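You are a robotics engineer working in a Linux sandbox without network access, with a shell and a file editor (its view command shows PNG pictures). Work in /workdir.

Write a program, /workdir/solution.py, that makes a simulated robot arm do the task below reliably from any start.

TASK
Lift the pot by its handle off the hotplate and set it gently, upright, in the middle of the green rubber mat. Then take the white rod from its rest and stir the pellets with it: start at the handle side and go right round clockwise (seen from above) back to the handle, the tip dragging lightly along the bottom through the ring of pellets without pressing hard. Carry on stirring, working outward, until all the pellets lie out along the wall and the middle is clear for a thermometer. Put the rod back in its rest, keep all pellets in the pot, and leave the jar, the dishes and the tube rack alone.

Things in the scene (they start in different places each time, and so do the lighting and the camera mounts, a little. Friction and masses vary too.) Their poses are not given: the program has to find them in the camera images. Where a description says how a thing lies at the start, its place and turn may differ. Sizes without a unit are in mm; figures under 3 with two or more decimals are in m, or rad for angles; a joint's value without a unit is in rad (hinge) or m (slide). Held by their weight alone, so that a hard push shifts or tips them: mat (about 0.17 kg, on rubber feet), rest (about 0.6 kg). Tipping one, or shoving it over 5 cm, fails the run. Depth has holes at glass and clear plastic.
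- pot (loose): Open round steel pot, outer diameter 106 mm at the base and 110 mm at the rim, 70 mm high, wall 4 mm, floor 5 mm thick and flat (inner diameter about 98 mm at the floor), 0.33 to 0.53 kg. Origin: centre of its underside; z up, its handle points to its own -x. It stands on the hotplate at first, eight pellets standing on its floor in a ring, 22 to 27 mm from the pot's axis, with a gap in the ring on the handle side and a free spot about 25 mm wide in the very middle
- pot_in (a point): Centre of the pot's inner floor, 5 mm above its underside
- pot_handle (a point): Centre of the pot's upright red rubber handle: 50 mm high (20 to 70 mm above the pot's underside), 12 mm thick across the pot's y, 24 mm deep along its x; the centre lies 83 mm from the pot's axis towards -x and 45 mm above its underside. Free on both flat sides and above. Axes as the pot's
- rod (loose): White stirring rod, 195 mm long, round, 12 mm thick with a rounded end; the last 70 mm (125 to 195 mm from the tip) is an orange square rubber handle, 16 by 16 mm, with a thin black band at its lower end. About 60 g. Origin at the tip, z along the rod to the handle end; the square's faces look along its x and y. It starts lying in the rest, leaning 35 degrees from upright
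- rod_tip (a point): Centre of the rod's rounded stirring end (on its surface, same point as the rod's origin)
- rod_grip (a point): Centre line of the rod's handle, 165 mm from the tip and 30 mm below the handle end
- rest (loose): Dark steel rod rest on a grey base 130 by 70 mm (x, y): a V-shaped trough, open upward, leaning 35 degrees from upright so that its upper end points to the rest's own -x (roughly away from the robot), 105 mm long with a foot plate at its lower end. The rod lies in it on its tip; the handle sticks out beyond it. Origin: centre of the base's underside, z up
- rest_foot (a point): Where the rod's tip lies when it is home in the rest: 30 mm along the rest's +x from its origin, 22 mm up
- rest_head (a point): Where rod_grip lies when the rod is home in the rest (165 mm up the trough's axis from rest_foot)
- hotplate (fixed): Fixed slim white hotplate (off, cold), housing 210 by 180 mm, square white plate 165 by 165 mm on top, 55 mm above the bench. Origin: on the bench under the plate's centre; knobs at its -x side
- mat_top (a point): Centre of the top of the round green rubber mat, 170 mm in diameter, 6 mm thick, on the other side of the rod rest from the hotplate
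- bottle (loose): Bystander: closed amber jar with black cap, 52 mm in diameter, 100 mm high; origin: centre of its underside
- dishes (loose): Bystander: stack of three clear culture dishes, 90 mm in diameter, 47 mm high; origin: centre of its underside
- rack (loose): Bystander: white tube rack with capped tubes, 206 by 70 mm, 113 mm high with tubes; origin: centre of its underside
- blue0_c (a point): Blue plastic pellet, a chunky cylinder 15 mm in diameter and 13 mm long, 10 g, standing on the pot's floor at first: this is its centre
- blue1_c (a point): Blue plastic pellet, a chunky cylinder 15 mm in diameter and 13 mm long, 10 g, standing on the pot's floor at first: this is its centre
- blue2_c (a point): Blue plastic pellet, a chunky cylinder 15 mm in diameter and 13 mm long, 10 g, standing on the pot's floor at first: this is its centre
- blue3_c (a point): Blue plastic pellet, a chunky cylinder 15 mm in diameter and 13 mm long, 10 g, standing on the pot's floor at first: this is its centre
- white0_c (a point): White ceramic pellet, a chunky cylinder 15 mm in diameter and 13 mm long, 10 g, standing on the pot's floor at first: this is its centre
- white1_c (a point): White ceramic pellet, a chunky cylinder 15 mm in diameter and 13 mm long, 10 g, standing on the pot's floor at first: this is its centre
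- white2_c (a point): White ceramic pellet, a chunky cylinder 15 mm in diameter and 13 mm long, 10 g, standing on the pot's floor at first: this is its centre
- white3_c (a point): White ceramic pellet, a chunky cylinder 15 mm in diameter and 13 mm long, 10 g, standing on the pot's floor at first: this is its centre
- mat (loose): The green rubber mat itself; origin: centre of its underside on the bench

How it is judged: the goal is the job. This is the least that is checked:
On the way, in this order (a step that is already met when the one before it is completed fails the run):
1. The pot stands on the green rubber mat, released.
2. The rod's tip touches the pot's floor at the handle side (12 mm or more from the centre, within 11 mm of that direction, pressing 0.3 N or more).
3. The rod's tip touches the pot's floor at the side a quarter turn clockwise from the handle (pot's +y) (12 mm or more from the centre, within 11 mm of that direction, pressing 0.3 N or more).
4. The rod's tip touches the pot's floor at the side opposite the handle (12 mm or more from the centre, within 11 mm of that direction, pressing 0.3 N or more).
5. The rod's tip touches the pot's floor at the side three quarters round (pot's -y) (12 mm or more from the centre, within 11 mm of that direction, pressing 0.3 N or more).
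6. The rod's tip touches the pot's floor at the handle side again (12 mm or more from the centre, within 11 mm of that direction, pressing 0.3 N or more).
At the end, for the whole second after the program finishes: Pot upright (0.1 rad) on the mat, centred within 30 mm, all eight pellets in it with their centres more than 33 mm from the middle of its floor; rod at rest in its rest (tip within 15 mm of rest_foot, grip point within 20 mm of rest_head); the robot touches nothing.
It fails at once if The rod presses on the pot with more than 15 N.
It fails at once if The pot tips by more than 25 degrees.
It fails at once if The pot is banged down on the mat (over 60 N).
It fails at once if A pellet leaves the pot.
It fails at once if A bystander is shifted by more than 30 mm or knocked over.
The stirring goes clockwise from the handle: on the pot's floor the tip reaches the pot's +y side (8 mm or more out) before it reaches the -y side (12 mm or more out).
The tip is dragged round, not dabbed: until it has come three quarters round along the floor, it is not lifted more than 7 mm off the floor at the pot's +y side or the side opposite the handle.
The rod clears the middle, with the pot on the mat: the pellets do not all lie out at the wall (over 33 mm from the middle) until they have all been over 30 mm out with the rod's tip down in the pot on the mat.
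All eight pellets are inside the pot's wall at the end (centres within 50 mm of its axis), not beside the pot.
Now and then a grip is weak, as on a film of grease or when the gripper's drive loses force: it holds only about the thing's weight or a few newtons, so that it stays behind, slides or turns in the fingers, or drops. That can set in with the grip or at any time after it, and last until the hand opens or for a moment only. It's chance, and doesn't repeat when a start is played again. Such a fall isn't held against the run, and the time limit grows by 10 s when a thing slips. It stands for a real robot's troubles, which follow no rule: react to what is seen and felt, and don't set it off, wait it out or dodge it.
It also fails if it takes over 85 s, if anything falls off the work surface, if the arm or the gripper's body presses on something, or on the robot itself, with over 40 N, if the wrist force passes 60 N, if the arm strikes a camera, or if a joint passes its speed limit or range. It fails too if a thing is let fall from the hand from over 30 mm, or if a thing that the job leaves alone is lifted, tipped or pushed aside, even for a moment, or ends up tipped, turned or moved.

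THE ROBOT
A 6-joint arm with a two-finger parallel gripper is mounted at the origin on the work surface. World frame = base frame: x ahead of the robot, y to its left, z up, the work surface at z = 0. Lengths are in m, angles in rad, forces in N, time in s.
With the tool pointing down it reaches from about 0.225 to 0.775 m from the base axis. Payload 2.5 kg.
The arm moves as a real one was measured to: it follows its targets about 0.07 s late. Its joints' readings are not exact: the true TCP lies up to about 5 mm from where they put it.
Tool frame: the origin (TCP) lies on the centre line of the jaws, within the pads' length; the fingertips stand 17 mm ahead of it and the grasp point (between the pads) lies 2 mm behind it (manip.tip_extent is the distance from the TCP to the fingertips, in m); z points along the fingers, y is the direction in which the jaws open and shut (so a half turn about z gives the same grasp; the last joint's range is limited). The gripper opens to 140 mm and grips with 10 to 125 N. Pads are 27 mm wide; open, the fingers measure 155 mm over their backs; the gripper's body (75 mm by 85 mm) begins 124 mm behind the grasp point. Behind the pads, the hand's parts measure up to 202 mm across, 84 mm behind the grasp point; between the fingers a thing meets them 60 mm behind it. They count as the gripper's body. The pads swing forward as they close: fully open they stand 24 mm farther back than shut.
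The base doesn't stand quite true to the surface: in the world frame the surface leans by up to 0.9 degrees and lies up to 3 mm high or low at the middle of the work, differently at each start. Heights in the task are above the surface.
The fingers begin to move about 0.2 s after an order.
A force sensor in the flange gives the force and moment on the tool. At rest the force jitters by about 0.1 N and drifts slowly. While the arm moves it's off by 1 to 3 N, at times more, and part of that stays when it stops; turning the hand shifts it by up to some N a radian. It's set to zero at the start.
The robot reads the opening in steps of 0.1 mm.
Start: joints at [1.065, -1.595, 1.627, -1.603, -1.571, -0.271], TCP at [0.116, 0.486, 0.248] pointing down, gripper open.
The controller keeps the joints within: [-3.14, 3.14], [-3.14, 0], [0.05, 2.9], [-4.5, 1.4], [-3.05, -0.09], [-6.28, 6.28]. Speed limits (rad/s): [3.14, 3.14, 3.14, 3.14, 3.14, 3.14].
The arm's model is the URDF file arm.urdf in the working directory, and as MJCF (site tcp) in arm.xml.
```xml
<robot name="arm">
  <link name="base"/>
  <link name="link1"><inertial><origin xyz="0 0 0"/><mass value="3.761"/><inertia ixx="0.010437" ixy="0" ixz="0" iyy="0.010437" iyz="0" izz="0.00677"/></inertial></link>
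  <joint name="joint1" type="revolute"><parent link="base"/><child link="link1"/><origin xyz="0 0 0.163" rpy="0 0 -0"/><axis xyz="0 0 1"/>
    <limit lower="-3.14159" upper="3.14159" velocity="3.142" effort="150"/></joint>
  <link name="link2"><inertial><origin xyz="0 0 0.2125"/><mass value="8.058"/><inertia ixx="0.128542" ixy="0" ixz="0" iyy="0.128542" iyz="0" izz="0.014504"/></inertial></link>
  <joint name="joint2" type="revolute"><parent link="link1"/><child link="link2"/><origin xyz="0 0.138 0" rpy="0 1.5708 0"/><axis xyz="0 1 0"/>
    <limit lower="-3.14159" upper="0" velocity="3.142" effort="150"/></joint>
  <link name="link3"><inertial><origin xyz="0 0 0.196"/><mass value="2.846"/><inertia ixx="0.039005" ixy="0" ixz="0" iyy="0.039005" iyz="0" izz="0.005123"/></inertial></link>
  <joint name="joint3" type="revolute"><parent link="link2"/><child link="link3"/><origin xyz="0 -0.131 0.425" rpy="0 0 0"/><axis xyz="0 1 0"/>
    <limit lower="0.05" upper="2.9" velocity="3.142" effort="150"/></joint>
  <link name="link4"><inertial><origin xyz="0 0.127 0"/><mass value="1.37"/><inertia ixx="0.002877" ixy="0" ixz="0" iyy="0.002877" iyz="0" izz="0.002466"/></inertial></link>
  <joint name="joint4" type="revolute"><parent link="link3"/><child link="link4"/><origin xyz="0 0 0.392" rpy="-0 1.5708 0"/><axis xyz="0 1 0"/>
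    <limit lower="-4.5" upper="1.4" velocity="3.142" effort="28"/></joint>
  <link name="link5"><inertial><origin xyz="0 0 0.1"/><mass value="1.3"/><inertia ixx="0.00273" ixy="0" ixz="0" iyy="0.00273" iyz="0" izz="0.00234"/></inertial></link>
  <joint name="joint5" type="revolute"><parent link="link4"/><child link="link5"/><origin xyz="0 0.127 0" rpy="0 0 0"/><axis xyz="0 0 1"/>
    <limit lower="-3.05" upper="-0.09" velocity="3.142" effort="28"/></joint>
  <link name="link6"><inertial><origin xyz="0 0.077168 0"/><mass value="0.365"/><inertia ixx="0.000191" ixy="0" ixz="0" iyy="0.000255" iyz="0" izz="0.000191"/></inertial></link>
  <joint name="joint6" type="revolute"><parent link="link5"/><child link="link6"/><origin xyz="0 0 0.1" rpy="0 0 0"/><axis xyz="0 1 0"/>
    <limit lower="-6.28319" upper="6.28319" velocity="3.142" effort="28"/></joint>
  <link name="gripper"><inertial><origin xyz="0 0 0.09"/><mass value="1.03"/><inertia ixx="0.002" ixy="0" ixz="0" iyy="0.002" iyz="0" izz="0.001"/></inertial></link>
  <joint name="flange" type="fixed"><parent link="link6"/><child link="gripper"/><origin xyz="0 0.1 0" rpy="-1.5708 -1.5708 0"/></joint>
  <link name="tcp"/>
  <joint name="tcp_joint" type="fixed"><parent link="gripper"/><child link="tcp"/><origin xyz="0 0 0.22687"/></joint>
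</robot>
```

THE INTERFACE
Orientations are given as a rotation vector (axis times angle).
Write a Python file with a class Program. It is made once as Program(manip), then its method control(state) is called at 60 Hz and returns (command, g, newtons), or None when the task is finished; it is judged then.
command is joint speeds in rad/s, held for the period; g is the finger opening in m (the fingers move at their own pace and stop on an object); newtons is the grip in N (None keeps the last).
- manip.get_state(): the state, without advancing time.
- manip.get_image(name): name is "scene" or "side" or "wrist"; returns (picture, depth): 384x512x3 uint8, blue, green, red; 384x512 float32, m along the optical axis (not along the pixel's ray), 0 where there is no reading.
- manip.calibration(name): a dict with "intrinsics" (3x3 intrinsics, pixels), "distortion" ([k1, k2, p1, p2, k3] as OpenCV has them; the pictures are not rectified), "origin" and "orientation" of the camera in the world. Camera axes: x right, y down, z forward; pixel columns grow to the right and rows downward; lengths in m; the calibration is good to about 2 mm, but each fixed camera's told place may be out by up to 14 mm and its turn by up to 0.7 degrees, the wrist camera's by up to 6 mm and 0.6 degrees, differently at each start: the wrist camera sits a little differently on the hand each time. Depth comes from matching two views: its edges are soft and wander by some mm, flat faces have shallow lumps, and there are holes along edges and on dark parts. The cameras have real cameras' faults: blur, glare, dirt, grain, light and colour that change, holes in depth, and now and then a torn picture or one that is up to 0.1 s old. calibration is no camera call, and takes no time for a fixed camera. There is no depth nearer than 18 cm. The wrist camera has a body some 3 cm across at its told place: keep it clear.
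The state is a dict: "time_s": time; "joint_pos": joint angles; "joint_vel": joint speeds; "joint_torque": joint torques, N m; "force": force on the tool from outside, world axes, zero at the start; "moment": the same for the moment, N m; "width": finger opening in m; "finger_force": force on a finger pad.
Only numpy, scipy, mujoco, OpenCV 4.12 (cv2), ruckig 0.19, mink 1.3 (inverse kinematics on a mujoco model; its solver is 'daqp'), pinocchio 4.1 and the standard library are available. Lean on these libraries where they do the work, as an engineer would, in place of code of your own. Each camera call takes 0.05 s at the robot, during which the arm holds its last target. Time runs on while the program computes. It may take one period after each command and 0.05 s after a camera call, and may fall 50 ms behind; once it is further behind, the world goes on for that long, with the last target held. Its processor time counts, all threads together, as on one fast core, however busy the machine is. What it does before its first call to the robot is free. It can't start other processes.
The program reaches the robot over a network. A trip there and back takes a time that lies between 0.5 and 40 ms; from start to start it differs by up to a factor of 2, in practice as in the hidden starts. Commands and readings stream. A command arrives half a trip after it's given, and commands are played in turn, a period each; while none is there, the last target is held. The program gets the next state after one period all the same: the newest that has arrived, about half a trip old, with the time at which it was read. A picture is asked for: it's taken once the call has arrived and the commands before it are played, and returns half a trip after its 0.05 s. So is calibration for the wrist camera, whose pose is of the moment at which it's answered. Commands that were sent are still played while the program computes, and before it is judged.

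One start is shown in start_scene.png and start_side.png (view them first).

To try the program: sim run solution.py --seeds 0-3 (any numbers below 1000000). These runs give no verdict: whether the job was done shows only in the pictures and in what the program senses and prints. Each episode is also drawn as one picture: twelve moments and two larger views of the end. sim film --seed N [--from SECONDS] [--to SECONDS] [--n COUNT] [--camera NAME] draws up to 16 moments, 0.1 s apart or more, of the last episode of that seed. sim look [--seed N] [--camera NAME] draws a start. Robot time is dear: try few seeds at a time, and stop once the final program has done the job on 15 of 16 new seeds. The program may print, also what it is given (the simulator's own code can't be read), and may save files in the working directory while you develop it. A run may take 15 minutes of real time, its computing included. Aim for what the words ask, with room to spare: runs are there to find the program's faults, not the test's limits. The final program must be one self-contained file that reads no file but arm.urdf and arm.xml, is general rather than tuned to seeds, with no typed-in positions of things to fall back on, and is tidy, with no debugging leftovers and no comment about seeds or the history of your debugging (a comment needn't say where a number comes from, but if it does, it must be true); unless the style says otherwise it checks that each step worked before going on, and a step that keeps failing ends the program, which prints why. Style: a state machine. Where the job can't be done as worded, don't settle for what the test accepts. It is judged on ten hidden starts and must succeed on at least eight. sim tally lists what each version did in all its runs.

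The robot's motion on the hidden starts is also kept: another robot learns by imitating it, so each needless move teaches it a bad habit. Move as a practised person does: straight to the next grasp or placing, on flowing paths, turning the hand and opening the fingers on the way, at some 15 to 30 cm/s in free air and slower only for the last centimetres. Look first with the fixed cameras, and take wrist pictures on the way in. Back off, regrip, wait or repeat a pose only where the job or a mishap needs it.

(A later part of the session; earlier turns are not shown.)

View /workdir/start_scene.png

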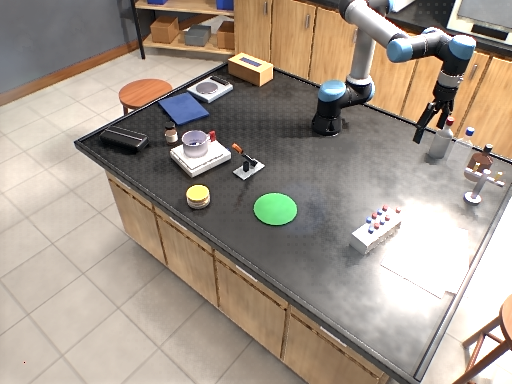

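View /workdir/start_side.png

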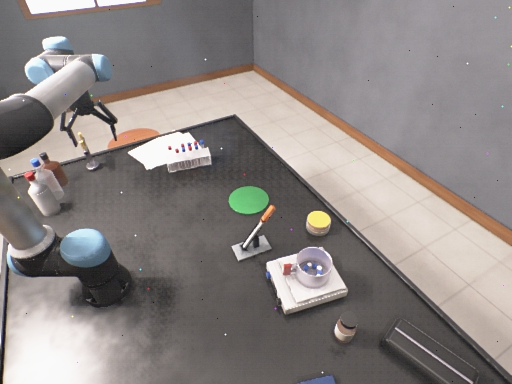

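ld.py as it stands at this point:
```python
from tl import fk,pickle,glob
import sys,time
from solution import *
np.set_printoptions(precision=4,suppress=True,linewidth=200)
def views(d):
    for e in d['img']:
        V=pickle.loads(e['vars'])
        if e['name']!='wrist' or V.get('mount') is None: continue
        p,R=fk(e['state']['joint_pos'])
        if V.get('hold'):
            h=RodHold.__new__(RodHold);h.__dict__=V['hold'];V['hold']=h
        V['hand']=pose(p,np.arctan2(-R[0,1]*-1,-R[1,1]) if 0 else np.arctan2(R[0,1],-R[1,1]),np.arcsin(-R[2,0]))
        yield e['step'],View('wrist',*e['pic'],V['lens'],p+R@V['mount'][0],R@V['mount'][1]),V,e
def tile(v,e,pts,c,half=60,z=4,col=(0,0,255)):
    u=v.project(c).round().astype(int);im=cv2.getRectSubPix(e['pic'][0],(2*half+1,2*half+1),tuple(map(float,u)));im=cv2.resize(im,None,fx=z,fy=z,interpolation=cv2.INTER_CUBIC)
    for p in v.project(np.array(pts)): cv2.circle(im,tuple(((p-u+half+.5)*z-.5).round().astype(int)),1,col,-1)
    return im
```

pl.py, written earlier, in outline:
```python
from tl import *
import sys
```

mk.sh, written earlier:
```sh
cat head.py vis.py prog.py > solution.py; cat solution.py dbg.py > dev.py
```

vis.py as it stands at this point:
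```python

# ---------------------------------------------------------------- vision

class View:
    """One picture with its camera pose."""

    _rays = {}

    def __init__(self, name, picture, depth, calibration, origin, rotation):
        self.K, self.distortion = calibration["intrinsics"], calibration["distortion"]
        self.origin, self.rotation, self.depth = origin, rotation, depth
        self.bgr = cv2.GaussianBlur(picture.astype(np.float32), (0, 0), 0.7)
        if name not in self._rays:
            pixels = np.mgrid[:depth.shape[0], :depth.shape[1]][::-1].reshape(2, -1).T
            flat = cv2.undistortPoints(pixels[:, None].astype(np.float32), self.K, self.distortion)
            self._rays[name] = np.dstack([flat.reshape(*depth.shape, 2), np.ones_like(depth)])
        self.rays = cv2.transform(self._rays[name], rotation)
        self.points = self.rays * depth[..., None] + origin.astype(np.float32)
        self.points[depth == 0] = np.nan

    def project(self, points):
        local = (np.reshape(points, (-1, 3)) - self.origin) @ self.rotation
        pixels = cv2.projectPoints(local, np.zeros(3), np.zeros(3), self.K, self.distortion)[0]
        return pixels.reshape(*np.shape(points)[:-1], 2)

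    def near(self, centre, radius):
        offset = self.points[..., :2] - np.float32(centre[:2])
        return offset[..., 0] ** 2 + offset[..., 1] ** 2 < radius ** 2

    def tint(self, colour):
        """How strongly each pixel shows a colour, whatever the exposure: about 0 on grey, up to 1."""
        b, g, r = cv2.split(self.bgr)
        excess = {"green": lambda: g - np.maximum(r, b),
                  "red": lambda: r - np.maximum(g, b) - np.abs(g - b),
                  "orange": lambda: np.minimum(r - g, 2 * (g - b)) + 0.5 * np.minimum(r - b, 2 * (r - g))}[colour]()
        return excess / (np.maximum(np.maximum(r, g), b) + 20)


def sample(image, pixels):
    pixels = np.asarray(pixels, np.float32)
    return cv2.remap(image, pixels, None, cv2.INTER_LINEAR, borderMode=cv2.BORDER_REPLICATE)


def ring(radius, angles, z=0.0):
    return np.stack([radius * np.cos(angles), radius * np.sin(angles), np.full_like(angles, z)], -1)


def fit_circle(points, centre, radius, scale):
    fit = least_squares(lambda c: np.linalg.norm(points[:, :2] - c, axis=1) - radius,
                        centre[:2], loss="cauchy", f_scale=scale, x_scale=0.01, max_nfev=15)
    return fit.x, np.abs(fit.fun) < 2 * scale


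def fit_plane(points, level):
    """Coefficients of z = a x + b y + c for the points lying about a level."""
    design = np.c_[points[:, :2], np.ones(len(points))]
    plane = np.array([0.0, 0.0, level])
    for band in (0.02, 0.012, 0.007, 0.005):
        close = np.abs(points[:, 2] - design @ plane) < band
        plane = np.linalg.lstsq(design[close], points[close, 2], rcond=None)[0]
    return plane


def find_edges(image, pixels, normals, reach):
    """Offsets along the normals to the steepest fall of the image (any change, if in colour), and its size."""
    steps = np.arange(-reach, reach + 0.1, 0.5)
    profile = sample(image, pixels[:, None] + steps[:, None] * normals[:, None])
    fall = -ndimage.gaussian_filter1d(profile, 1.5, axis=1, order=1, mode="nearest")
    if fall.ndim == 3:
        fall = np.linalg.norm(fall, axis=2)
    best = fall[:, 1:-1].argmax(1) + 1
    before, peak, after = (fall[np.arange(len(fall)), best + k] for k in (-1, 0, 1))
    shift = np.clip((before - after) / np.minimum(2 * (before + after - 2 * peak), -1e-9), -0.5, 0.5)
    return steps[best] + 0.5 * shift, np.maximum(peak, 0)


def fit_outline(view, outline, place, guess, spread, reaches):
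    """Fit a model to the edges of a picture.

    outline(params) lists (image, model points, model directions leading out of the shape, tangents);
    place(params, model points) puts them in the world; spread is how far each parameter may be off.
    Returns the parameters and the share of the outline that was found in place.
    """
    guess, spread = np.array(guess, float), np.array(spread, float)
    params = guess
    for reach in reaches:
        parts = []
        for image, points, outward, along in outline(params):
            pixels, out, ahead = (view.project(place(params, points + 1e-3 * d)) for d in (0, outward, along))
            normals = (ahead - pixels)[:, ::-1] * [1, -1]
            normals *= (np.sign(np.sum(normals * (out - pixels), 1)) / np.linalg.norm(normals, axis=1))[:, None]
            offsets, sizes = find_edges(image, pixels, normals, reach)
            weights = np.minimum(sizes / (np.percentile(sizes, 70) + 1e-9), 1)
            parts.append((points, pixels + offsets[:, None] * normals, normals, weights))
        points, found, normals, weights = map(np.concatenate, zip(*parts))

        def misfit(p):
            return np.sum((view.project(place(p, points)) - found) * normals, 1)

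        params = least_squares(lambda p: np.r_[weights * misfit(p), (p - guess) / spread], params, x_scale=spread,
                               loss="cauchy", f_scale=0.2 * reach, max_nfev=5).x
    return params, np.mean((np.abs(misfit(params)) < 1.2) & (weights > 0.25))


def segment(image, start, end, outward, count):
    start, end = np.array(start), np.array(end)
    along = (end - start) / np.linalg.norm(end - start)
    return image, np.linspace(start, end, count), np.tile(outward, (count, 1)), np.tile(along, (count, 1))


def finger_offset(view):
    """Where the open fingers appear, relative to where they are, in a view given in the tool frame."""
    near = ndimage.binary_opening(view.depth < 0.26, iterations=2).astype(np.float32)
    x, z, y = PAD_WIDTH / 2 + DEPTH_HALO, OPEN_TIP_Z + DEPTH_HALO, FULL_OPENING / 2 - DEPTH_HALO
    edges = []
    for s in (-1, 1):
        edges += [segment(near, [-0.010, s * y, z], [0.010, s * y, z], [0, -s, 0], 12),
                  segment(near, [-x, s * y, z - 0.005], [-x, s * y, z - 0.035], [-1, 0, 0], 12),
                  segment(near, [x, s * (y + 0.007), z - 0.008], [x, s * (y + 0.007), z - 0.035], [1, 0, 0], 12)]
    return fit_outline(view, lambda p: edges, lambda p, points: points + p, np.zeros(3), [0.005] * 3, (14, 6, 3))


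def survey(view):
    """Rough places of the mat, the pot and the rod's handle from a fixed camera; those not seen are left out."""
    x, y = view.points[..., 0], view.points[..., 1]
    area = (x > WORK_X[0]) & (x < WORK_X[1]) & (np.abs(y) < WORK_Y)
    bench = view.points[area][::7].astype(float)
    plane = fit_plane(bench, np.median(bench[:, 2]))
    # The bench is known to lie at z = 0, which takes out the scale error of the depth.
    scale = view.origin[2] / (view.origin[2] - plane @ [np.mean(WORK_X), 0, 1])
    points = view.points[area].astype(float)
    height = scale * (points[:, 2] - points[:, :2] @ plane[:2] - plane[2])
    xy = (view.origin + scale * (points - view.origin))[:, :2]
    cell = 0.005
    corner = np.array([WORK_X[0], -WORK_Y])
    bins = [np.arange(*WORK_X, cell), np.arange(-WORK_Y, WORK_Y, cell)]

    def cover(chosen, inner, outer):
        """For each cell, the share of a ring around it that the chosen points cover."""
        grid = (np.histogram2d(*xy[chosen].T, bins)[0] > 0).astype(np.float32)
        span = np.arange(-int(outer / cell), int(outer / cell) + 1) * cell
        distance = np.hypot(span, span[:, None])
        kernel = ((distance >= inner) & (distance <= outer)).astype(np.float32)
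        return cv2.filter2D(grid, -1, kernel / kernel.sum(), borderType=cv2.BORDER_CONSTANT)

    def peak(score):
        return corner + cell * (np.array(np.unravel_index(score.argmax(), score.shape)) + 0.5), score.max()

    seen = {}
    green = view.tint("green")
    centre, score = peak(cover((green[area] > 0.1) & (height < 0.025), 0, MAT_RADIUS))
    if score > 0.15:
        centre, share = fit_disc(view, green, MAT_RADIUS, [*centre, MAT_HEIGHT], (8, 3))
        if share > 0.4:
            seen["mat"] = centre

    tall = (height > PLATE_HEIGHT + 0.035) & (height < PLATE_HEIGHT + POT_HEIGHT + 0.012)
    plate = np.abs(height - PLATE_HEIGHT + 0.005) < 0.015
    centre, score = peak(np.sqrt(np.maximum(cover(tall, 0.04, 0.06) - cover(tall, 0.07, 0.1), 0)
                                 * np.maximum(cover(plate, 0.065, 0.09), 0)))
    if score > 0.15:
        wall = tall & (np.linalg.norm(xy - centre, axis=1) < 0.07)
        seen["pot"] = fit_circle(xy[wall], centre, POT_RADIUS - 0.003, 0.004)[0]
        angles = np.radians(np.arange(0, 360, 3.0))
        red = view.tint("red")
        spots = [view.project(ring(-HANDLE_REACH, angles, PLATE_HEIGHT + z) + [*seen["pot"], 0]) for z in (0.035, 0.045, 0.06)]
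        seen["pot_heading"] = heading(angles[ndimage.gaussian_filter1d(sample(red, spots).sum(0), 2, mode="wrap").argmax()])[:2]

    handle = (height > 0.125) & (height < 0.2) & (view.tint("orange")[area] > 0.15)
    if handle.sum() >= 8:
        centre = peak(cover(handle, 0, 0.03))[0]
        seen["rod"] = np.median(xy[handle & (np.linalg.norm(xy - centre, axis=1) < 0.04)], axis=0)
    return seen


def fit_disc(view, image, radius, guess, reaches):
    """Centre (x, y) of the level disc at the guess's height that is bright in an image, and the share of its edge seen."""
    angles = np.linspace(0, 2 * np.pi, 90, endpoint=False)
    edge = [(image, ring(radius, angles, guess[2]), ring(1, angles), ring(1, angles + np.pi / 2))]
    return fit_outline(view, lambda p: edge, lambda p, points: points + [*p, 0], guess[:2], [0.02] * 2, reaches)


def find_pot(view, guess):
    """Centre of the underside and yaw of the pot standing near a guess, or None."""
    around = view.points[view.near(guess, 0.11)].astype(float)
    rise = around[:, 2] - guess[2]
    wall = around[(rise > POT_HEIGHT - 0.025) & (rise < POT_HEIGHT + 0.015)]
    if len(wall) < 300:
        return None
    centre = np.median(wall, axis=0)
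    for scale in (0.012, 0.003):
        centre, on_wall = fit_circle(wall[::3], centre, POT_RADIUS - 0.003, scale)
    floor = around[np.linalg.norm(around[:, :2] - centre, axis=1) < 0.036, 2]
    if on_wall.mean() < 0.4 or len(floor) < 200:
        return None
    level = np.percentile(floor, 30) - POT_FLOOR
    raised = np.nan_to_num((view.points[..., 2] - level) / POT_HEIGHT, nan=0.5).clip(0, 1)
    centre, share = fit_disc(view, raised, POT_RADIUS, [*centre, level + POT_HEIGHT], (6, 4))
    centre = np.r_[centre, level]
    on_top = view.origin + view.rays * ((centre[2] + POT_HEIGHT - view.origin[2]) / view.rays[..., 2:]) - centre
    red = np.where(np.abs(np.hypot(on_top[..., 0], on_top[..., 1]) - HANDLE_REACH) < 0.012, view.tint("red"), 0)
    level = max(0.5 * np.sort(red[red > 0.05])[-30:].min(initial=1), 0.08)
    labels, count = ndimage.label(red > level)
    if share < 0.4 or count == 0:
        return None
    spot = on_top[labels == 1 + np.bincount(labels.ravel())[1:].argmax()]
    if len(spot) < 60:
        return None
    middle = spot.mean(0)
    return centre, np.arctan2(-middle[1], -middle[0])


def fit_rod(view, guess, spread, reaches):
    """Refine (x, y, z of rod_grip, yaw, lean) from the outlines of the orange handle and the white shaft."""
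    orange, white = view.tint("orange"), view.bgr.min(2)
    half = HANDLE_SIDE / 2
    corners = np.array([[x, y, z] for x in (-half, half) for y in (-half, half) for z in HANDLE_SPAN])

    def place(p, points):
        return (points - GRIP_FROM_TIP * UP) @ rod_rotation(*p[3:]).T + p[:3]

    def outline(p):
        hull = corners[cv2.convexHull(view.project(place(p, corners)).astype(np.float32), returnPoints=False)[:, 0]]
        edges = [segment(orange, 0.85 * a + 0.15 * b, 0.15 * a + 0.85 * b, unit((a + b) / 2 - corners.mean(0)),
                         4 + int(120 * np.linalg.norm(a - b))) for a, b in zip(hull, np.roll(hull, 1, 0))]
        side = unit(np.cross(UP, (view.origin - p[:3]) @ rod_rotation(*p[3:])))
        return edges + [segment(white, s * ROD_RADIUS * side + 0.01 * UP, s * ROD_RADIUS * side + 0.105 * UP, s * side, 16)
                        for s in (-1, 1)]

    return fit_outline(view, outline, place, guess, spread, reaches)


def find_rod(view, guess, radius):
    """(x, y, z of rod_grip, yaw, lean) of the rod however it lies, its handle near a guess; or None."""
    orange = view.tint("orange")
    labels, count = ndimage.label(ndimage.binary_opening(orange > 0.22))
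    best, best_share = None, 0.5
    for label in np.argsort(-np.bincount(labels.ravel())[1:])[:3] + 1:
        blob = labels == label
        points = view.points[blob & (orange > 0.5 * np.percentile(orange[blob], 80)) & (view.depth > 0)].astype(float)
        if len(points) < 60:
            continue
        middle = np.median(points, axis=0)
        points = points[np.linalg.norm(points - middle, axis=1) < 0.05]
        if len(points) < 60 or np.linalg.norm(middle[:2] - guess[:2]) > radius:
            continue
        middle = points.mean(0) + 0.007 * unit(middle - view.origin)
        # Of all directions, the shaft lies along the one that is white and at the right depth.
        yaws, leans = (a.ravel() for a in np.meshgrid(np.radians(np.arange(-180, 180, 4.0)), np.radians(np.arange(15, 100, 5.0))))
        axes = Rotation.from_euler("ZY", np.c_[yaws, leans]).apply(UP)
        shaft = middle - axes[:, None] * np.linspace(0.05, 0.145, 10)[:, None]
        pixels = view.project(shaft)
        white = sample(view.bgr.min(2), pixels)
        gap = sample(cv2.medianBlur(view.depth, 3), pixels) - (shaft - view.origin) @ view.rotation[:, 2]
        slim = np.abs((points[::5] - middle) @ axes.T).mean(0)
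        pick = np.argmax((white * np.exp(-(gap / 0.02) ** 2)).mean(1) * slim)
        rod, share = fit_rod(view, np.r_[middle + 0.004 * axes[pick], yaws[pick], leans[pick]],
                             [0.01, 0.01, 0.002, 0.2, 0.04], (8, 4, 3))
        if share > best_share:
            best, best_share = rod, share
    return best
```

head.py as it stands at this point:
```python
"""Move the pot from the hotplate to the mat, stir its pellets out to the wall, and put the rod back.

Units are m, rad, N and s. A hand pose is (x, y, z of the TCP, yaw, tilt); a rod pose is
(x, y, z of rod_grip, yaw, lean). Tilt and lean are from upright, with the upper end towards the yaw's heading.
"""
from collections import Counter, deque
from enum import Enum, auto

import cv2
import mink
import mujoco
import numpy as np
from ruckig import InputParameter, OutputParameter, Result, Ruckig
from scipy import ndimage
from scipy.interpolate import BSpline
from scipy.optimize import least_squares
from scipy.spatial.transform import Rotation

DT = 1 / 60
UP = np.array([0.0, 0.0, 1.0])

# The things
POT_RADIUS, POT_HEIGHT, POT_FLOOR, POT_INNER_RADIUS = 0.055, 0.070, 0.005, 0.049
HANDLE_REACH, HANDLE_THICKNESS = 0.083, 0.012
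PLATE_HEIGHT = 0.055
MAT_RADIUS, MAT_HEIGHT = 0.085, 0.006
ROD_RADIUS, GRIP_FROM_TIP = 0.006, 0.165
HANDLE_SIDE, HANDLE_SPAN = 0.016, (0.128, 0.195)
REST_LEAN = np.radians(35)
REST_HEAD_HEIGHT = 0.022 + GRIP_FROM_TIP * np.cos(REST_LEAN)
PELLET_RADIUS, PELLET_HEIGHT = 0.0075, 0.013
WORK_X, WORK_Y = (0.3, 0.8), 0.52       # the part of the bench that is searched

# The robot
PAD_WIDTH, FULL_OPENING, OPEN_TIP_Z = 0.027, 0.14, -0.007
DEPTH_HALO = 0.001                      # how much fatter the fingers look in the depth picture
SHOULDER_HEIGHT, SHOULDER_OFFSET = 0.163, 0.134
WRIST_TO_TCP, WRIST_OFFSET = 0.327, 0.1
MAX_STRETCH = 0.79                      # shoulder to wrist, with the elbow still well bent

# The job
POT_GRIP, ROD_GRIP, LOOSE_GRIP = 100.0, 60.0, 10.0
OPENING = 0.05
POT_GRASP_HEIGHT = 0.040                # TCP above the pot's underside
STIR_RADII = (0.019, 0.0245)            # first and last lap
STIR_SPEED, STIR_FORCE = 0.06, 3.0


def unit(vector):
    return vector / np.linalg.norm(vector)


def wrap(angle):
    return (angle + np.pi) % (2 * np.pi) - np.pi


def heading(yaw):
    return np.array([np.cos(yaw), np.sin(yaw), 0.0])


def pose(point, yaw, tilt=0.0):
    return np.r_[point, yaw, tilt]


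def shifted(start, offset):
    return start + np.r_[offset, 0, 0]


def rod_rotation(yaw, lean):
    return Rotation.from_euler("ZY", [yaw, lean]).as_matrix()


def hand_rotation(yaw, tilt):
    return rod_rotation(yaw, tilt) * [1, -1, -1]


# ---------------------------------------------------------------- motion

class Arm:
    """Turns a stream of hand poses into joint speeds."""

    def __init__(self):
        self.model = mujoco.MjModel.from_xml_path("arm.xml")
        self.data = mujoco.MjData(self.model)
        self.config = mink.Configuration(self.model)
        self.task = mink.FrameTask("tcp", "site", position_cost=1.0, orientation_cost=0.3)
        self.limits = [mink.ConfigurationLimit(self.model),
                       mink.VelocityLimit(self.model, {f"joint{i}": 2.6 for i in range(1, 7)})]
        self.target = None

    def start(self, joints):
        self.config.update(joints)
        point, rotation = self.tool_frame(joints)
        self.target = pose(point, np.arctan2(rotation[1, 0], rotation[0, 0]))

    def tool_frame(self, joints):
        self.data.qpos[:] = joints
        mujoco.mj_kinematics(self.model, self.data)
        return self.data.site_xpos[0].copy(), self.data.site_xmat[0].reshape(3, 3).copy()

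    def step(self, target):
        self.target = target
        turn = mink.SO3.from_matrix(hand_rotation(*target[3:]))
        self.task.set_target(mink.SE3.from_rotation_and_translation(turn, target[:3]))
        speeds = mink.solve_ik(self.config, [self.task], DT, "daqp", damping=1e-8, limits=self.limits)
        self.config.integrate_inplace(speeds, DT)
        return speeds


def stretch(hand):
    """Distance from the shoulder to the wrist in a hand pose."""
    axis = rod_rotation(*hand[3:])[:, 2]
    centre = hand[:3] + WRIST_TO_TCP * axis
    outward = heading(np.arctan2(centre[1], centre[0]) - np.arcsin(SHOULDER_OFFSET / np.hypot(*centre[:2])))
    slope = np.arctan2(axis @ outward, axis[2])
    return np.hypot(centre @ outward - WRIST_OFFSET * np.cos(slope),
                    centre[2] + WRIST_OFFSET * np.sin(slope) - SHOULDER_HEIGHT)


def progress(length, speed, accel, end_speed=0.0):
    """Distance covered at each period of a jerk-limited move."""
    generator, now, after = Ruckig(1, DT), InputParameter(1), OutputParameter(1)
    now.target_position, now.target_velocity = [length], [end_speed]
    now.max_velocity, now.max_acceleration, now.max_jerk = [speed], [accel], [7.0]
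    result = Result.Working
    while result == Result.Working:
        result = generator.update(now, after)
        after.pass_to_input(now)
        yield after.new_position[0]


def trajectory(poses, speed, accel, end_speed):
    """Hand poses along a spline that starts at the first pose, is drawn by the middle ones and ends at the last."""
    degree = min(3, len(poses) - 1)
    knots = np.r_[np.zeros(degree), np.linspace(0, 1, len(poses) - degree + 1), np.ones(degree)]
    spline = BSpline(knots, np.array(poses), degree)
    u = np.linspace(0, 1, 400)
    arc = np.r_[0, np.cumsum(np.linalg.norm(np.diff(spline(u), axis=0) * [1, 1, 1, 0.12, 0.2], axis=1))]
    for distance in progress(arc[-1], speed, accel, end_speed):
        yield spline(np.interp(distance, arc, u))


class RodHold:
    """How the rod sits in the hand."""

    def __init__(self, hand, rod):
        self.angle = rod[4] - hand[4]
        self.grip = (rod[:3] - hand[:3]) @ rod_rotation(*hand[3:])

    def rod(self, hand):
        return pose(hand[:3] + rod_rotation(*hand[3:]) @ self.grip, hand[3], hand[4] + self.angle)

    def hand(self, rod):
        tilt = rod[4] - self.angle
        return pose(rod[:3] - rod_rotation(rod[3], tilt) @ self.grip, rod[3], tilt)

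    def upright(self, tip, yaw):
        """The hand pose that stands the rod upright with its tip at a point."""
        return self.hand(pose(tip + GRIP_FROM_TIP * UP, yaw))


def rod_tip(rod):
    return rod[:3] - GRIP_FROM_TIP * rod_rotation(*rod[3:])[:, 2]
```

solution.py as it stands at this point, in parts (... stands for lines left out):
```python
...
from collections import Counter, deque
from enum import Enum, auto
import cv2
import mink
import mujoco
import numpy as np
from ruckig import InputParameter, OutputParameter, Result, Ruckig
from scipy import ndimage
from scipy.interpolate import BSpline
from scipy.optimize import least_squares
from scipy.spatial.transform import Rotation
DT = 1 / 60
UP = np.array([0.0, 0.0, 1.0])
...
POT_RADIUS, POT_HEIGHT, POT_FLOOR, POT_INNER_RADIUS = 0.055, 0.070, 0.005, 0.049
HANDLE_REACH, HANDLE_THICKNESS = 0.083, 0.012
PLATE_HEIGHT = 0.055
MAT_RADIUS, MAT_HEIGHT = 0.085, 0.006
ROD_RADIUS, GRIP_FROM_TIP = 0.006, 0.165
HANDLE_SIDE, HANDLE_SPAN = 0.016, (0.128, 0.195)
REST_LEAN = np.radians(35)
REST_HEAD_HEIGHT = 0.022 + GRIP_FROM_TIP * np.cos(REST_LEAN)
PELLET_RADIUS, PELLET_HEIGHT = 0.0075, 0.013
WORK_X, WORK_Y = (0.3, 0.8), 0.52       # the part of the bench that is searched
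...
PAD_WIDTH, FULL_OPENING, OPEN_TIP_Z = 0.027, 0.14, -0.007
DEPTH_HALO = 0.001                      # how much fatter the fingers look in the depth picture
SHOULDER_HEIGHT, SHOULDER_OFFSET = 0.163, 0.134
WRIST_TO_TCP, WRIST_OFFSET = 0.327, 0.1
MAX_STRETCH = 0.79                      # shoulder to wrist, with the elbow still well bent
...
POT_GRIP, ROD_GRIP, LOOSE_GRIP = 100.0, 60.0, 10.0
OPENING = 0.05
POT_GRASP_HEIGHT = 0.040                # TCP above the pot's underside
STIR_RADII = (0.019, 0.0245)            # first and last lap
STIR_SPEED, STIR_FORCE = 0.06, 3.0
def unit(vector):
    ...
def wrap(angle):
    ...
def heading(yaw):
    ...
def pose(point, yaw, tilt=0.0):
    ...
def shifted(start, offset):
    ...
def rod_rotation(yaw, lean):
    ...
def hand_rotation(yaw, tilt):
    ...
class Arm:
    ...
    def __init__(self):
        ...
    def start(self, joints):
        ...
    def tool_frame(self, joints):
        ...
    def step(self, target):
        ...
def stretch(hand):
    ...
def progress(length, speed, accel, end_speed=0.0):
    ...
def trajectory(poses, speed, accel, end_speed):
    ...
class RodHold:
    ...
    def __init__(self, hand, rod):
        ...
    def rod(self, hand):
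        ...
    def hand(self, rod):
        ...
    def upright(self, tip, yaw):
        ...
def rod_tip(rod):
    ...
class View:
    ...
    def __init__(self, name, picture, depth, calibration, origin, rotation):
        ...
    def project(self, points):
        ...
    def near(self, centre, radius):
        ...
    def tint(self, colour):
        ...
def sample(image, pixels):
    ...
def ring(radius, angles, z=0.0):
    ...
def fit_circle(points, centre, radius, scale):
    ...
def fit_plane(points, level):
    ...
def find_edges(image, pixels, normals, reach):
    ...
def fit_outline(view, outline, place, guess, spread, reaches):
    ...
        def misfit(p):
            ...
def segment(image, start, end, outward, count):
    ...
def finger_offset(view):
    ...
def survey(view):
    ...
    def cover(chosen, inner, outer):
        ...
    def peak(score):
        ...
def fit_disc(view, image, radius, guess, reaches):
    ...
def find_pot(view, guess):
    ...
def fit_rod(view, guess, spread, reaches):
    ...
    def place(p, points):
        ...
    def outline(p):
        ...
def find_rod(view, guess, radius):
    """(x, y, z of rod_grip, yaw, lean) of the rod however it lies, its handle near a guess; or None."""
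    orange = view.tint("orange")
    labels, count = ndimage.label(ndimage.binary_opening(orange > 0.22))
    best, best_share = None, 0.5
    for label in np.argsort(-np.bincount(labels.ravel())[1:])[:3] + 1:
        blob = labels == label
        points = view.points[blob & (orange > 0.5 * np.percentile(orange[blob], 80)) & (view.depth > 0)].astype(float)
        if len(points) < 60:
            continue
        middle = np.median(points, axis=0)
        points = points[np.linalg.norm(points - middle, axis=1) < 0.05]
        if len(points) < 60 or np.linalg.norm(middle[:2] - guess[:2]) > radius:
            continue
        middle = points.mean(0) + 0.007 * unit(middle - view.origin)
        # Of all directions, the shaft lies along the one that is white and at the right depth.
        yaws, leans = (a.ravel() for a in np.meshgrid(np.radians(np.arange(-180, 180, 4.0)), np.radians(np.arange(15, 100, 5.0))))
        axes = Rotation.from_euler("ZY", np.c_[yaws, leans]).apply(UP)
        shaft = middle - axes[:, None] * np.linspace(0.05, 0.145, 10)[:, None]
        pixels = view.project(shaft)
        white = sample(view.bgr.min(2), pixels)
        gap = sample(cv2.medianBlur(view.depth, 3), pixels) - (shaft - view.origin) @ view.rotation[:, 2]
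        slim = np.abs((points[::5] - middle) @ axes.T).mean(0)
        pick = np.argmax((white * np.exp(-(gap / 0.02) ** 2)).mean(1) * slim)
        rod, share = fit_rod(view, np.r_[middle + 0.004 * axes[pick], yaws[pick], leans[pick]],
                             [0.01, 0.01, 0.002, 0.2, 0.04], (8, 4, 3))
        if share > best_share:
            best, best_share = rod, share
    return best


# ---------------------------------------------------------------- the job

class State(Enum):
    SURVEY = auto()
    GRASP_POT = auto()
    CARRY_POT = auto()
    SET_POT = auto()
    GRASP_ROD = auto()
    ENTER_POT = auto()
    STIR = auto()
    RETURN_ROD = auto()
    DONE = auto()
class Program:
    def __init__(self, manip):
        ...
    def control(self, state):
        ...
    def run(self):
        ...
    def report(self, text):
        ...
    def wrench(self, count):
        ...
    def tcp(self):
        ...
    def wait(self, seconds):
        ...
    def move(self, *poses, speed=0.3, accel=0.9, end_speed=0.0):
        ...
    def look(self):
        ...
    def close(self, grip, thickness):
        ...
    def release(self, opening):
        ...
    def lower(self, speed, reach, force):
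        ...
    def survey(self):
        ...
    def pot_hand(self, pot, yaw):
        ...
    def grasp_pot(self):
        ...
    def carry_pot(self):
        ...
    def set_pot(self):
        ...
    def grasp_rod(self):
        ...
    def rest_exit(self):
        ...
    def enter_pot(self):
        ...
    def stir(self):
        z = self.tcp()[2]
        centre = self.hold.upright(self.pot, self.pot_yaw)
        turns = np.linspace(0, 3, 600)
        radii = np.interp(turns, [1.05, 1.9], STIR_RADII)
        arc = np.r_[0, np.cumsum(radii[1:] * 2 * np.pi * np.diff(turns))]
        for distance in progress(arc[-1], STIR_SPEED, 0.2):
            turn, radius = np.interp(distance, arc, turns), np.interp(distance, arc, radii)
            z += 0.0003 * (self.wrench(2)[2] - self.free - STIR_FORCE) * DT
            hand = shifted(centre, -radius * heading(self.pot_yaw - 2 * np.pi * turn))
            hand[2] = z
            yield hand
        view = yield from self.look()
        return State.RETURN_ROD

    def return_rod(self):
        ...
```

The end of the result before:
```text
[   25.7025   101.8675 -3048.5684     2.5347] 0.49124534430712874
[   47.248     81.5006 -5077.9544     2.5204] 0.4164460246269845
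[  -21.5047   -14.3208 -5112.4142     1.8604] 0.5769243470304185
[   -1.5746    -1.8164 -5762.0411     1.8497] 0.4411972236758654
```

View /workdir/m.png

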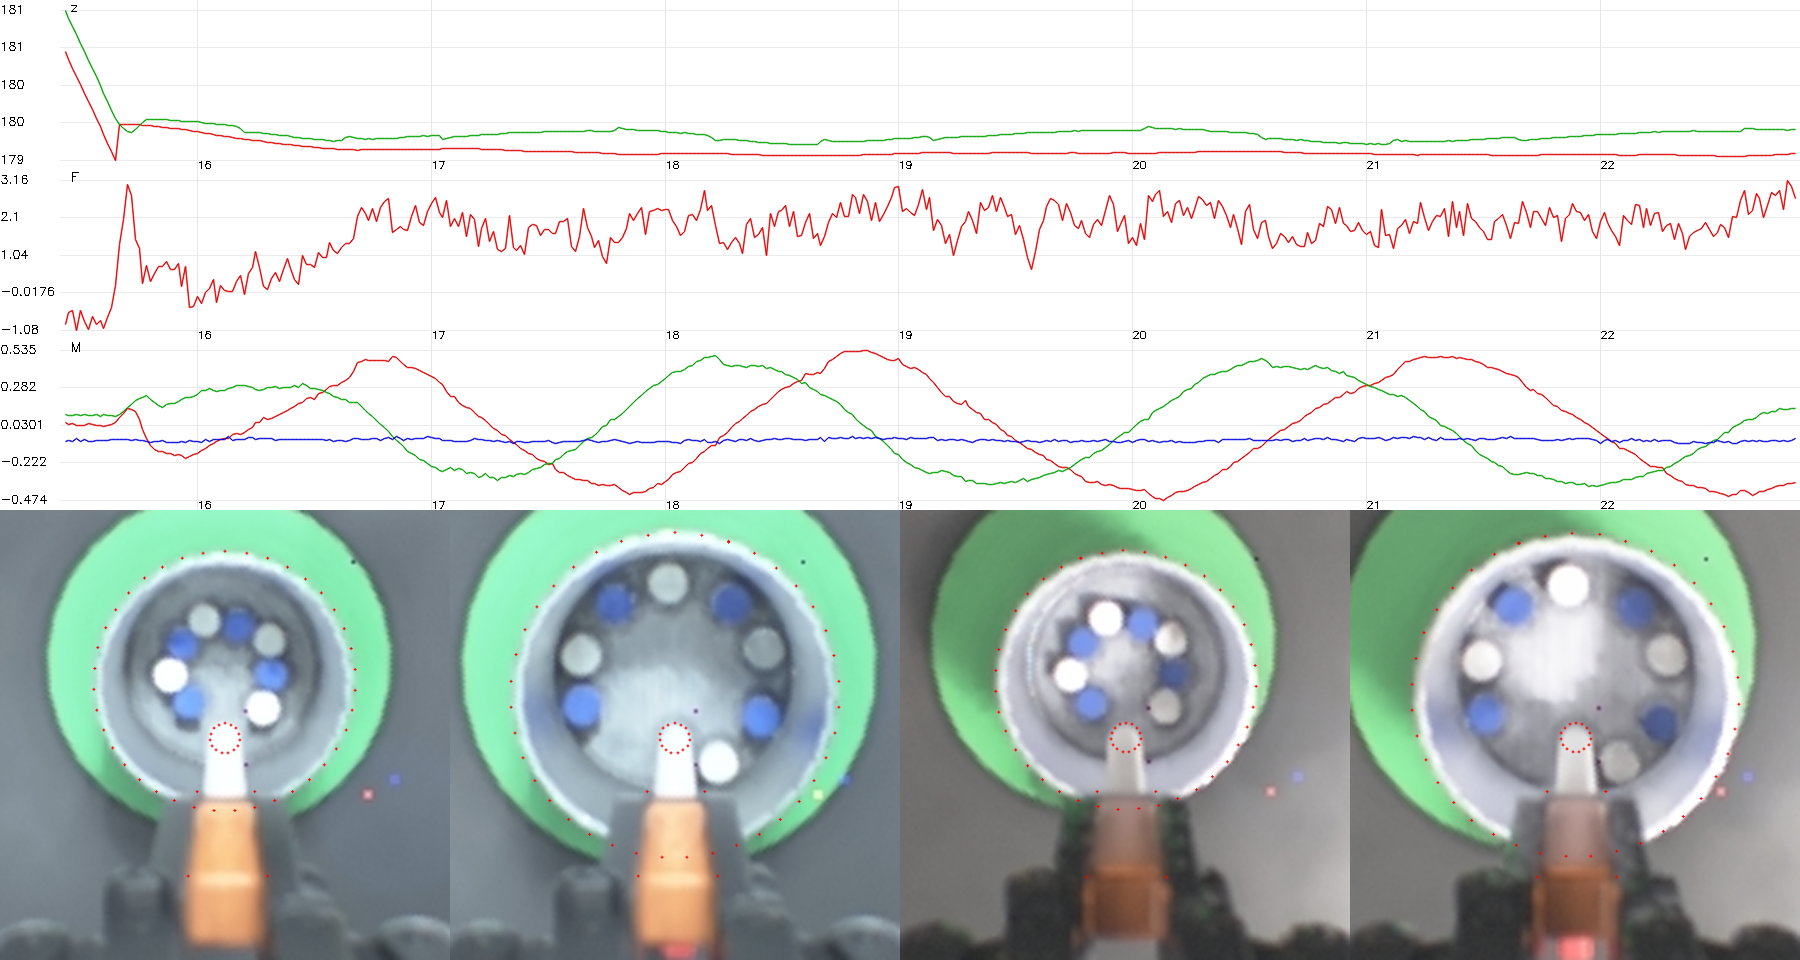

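```bash
cd /workdir; python - <<'E'
s=open('vis.py').read()
s=s.replace('''lambda: np.minimum(r - g, 2 * (g - b)) + 0.5 * np.minimum(r - b, 2 * (r - g))}''','''lambda: 1.5 * np.minimum(r - g, 2 * (g - b))}''')
s=s.replace("orange > 0.22","orange > 0.18")
s+='''

def find_hold(view, hand, hold):
    """How the rod now sits between the pads, to a few mm, from colour and depth along the hand's middle plane."""
    frame = rod_rotation(*hand[3:])
    eye = (view.origin - hand[:3]) @ frame
    sweep = np.linspace(-0.75, 0.15, 200)
    rays = np.c_[np.sin(sweep), np.full_like(sweep, -eye[1] / 0.3), -np.cos(sweep)]
    pixels = view.project(view.origin + rays @ frame.T)[None]
    orange = np.clip(sample(view.tint("orange"), pixels)[0] / 0.12 - 0.4, 0, 1)
    ranges = sample(cv2.medianBlur(view.depth, 5), pixels.round())[0] / (rays @ frame.T @ view.rotation[:, 2])

    turns, slides = (a.reshape(-1, 1) for a in np.meshgrid(np.radians(np.arange(-40, 40.1, 1.0)), np.arange(-0.04, 0.031, 0.003)))
    angles = hold.angle + turns
    sin, cos = np.sin(angles), np.cos(angles)
    ex, ez = eye[0] - hold.grip[0], eye[2] - hold.grip[2]
    start = ex * cos - ez * sin, ex * sin + ez * cos + GRIP_FROM_TIP - slides
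    step = rays[:, 0] * cos - rays[:, 2] * sin, rays[:, 0] * sin + rays[:, 2] * cos

    def hit(half, span):
        cuts = [[(edge - start[k]) / (step[k] + 1e-9) for edge in edges] for k, edges in enumerate(((-half, half), span))]
        enter = np.maximum(*(np.minimum(*c) for c in cuts))
        return np.where(enter < np.minimum(*(np.maximum(*c) for c in cuts)), enter, np.inf)

    to_handle, to_shaft = hit(HANDLE_SIDE / 2, HANDLE_SPAN), hit(ROD_RADIUS, (0.003, HANDLE_SPAN[0]))
    to_rod = np.minimum(to_handle, to_shaft)
    misfit = np.where(np.isfinite(to_rod) & (ranges > 0), np.minimum(np.abs(to_rod - ranges) / 0.05, 1), 0.6)
    cost = (misfit + 0.5 * np.abs((to_handle < to_shaft) - orange)).sum(1)
    best = np.argmin(cost + 3 * np.abs(turns[:, 0]) + 40 * np.abs(slides[:, 0]))
    angle = angles[best, 0]
    return RodHold(hold.grip + slides[best, 0] * np.array([np.sin(angle), 0, np.cos(angle)]), angle)


def tip_offset(view, rod):
    """Small level correction to the place of the upright rod's tip, as the camera sees it."""
    ball = rod_tip(rod) + ROD_RADIUS * UP
    sight = unit(ball - view.origin)
    side = unit(np.cross(UP, sight))
    front = np.cross(sight, side) * -np.sign(np.cross(sight, side)[2])
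    angles = np.linspace(-1.2, 1.2, 12)[:, None]
    outward = np.cos(angles) * front + np.sin(angles) * side
    edges = [(view.bgr, ROD_RADIUS * outward, outward, np.cross(outward, sight))]
    edges += [segment(view.bgr, s * ROD_RADIUS * side, s * ROD_RADIUS * side + 0.04 * UP, s * side, 6) for s in (-1, 1)]
    shift, share = fit_outline(view, lambda p: edges, lambda p, points: ball + points + [*p, 0], [0, 0], [0.002] * 2, (4, 2.5))
    return np.r_[shift, 0] if share > 0.7 else np.zeros(3)


def find_pellets(view, pot, rod):
    """Places, from the pot's axis, of the pellets that the rod does not hide."""
    span = np.arange(-0.055, 0.0551, 0.001)
    grid = np.stack([*np.meshgrid(span, span), np.full((len(span),) * 2, POT_FLOOR + PELLET_HEIGHT)], -1)
    radius = np.hypot(grid[..., 0], grid[..., 1])
    pixels = view.project(grid + pot)
    colour, level = sample(view.bgr, pixels), sample(view.points[..., 2], pixels.round())
    rays = grid + pot - view.origin
    rays /= np.linalg.norm(rays, axis=2, keepdims=True)
    shaft = rod_tip(rod) + np.linspace(ROD_RADIUS, 0.13, 20)[:, None] * rod_rotation(*rod[3:])[:, 2] - view.origin
    hidden = (np.sum(shaft ** 2, 1) - (rays @ shaft.T) ** 2).min(2) < (ROD_RADIUS + 0.004) ** 2
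    rise = np.nan_to_num(level - np.nanpercentile(level[(radius < 0.04) & ~hidden], 15))
    raised = np.clip(cv2.GaussianBlur(np.where(rise < 0.03, rise, 0), (0, 0), 2.5) / PELLET_HEIGHT, 0, 0.8)

    slopes = [cv2.Sobel(colour, cv2.CV_32F, *order) for order in ((1, 0), (0, 1))]
    angles = np.linspace(0, 2 * np.pi, 16, endpoint=False)
    cells = np.stack(np.meshgrid(*[np.arange(len(span))] * 2), -1)
    rims = np.array([sample(np.linalg.norm(slopes[0] * c + slopes[1] * s, axis=2).astype(np.float32),
                            cells + PELLET_RADIUS / 0.001 * np.array([c, s])) for c, s in ring(1, angles)[:, :2]])
    roundness = np.sqrt(rims).mean(0)
    possible = ~hidden & (radius < POT_INNER_RADIUS - PELLET_RADIUS + 0.002) & (raised > 0.45)
    score = np.where(possible, roundness * np.sqrt(raised), 0)
    pellets = []
    while len(pellets) < PELLET_COUNT and score.max() > 0:
        pellets.append(grid[..., :2].reshape(-1, 2)[score.argmax()])
        score[np.linalg.norm(grid[..., :2] - pellets[-1], axis=2) < 1.7 * PELLET_RADIUS] = 0
    return np.reshape(pellets, (-1, 2))
'''
open('vis.py','w').write(s)
s=open('head.py').read()
s=s.replace("PELLET_RADIUS, PELLET_HEIGHT = 0.0075, 0.013","PELLET_RADIUS, PELLET_HEIGHT, PELLET_COUNT = 0.0075, 0.013, 8")
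s=s.replace('''    """How the rod sits in the hand."""

    def __init__(self, hand, rod):
        self.angle = rod[4] - hand[4]
        self.grip = (rod[:3] - hand[:3]) @ rod_rotation(*hand[3:])
''','''    """How the rod sits in the hand: where its grip point is, and its lean beyond the hand's tilt."""

    def __init__(self, grip, angle):
        self.grip, self.angle = grip, angle

    @classmethod
    def between(cls, hand, rod):
        return cls((rod[:3] - hand[:3]) @ rod_rotation(*hand[3:]), rod[4] - hand[4])
''')
open('head.py','w').write(s)
E
sh mk.sh; cat > a8.py <<'E'
from ld import *
from pl import plot
T=[];PP=[]
for f in sorted(glob.glob('data/r_*')):
    d=pickle.load(open(f,'rb'))
    for step,v,V,e in views(d):
        if step=='SET_POT':
            g=v.tint('green')>.12;print('mat z',np.nanmedian(v.points[g][:,2]),'floor', np.nanpercentile(v.points[v.near(V['hand'][:3]+.083*heading(V['hand'][3]),.036)][:,2],30)-.005-V['hand'][2]+.04)
        if step in('GRASP_ROD','RETURN_ROD') and V.get('hold'):
            print('home',V['home'],fit_rod(v,V['home'],[0.01, 0.01, 0.0005, 0.2, 0.002], (6, 3)))
        if step in('ENTER_POT','STIR'):
            r=V['hold'].rod(V['hand']);t=time.process_time();P=find_pellets(v,V['pot'],r);print(step,np.linalg.norm(P,axis=1)*1e3,time.process_time()-t,tip_offset(v,r))
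            if step=='ENTER_POT':
                for da,dz in((0,0),(.2,0),(-.2,.01),(.1,-.015)):
                    t=time.process_time();h=find_hold(v,V['hand'],RodHold(V['hold'].grip+[0,0,dz],V['hold'].angle+da));print('   hold',h.grip,h.angle-V['hold'].angle,rod_tip(h.rod(V['hand']))-rod_tip(r),time.process_time()-t)
            T.append(tile(v,e,np.concatenate([ring(.0075,np.linspace(0,6.28,12),.018)+V['pot']+[*p,0] for p in P]),V['pot']+.03*UP,56,4))
    L=[l for l in d['log'] if l[2] in('GRASP_POT','CARRY_POT','SET_POT')];F=[fk(l[0]['joint_pos']) for l in L];P=np.array([f[0] for f in F]);t=np.array([l[0]['time_s'] for l in L])
    M=np.array([l[0]['moment'] for l in L]);n=9;res=[]
    for i in range(n,len(L)):
        tt=t[i-n+1:i+1]-t[i];a=2*np.polyfit(tt,P[i-n+1:i+1],2)[0];m=M[i-n+1:i+1].mean(0);R=F[i][1]
        res.append([(m@R[:,1]),(m@R[:,1])+.31*a@R[:,0],(m@R[:,1])-.31*a@R[:,0]])
    PP.append(plot([('tq',res)],t[n:],marks=d['txt'],H=250))
cv2.imwrite('m.png',np.vstack(PP+[cv2.resize(np.hstack(T),(1800,450))]))
E
python a8.py
```

View /workdir/m.png

```text
mat z 0.011980653 floor -0.0014750591752596479
ENTER_POT [26.4008 26.8328 24.8395 25.6125 22.3607 22.8254 22.561  22.0227] 0.013905330000000049 [0.0005 0.0005 0.    ]
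   hold [-0.0001  0.     -0.001 ] 0.0 [-0.    -0.    -0.001] 0.01733453000000007
   hold [-0.0001  0.     -0.001 ] 0.008013782280623771 [-0.0013 -0.0004 -0.001 ] 0.012238340000000125
   hold [-0.0006  0.     -0.003 ] -0.008013782280623771 [ 0.0009  0.0003 -0.003 ] 0.012128609999999984
   hold [ 0.0009  0.     -0.001 ] 0.012733537400283532 [-0.0011 -0.0004 -0.001 ] 0.012171009999999871
STIR [37.054  37.4833 37.6962 37.0135 36.8917 36.1248 37.4433 36.6879] 0.013974380000000064 [-0.0003 -0.0004  0.    ]
home [ 0.6192 -0.0662  0.1597 -0.106   0.6105] (array([ 0.6191, -0.0659,  0.1596, -0.1065,  0.6102]), np.float64(0.8552631578947368))
mat z 0.008165091 floor -0.0012992639980302437
ENTER_POT [26.0192 26.6833 25.7099 26.8328 22.8035 22.8473 21.9317 21.0238] 0.012676099999999968 [-0.0006  0.0008  0.    ]
   hold [-0.0003  0.     -0.004 ] 0.017453292519943292 [-0.0028  0.001  -0.004 ] 0.019596849999999888
   hold [-0.0001  0.     -0.001 ] 0.008013782280623771 [-0.0013  0.0004 -0.001 ] 0.024033369999999943
   hold [-0.0008  0.     -0.003 ] 0.009439510239319548 [-0.0021  0.0007 -0.003 ] 0.02508558999999999
   hold [ 0.0011  0.     -0.001 ] 0.030186829920226824 [-0.0036  0.0013 -0.0009] 0.026201549999999907
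STIR [37.2156 36.4005 37.1214 37.4833 39.5601 38.0132 38.9487 41.1825] 0.014912489999999945 [-0.0015  0.0005  0.    ]
home [ 0.6041  0.0157  0.1595 -0.1254  0.6105] (array([ 0.6065,  0.0173,  0.1596, -0.0798,  0.6106]), np.float64(1.0))
```

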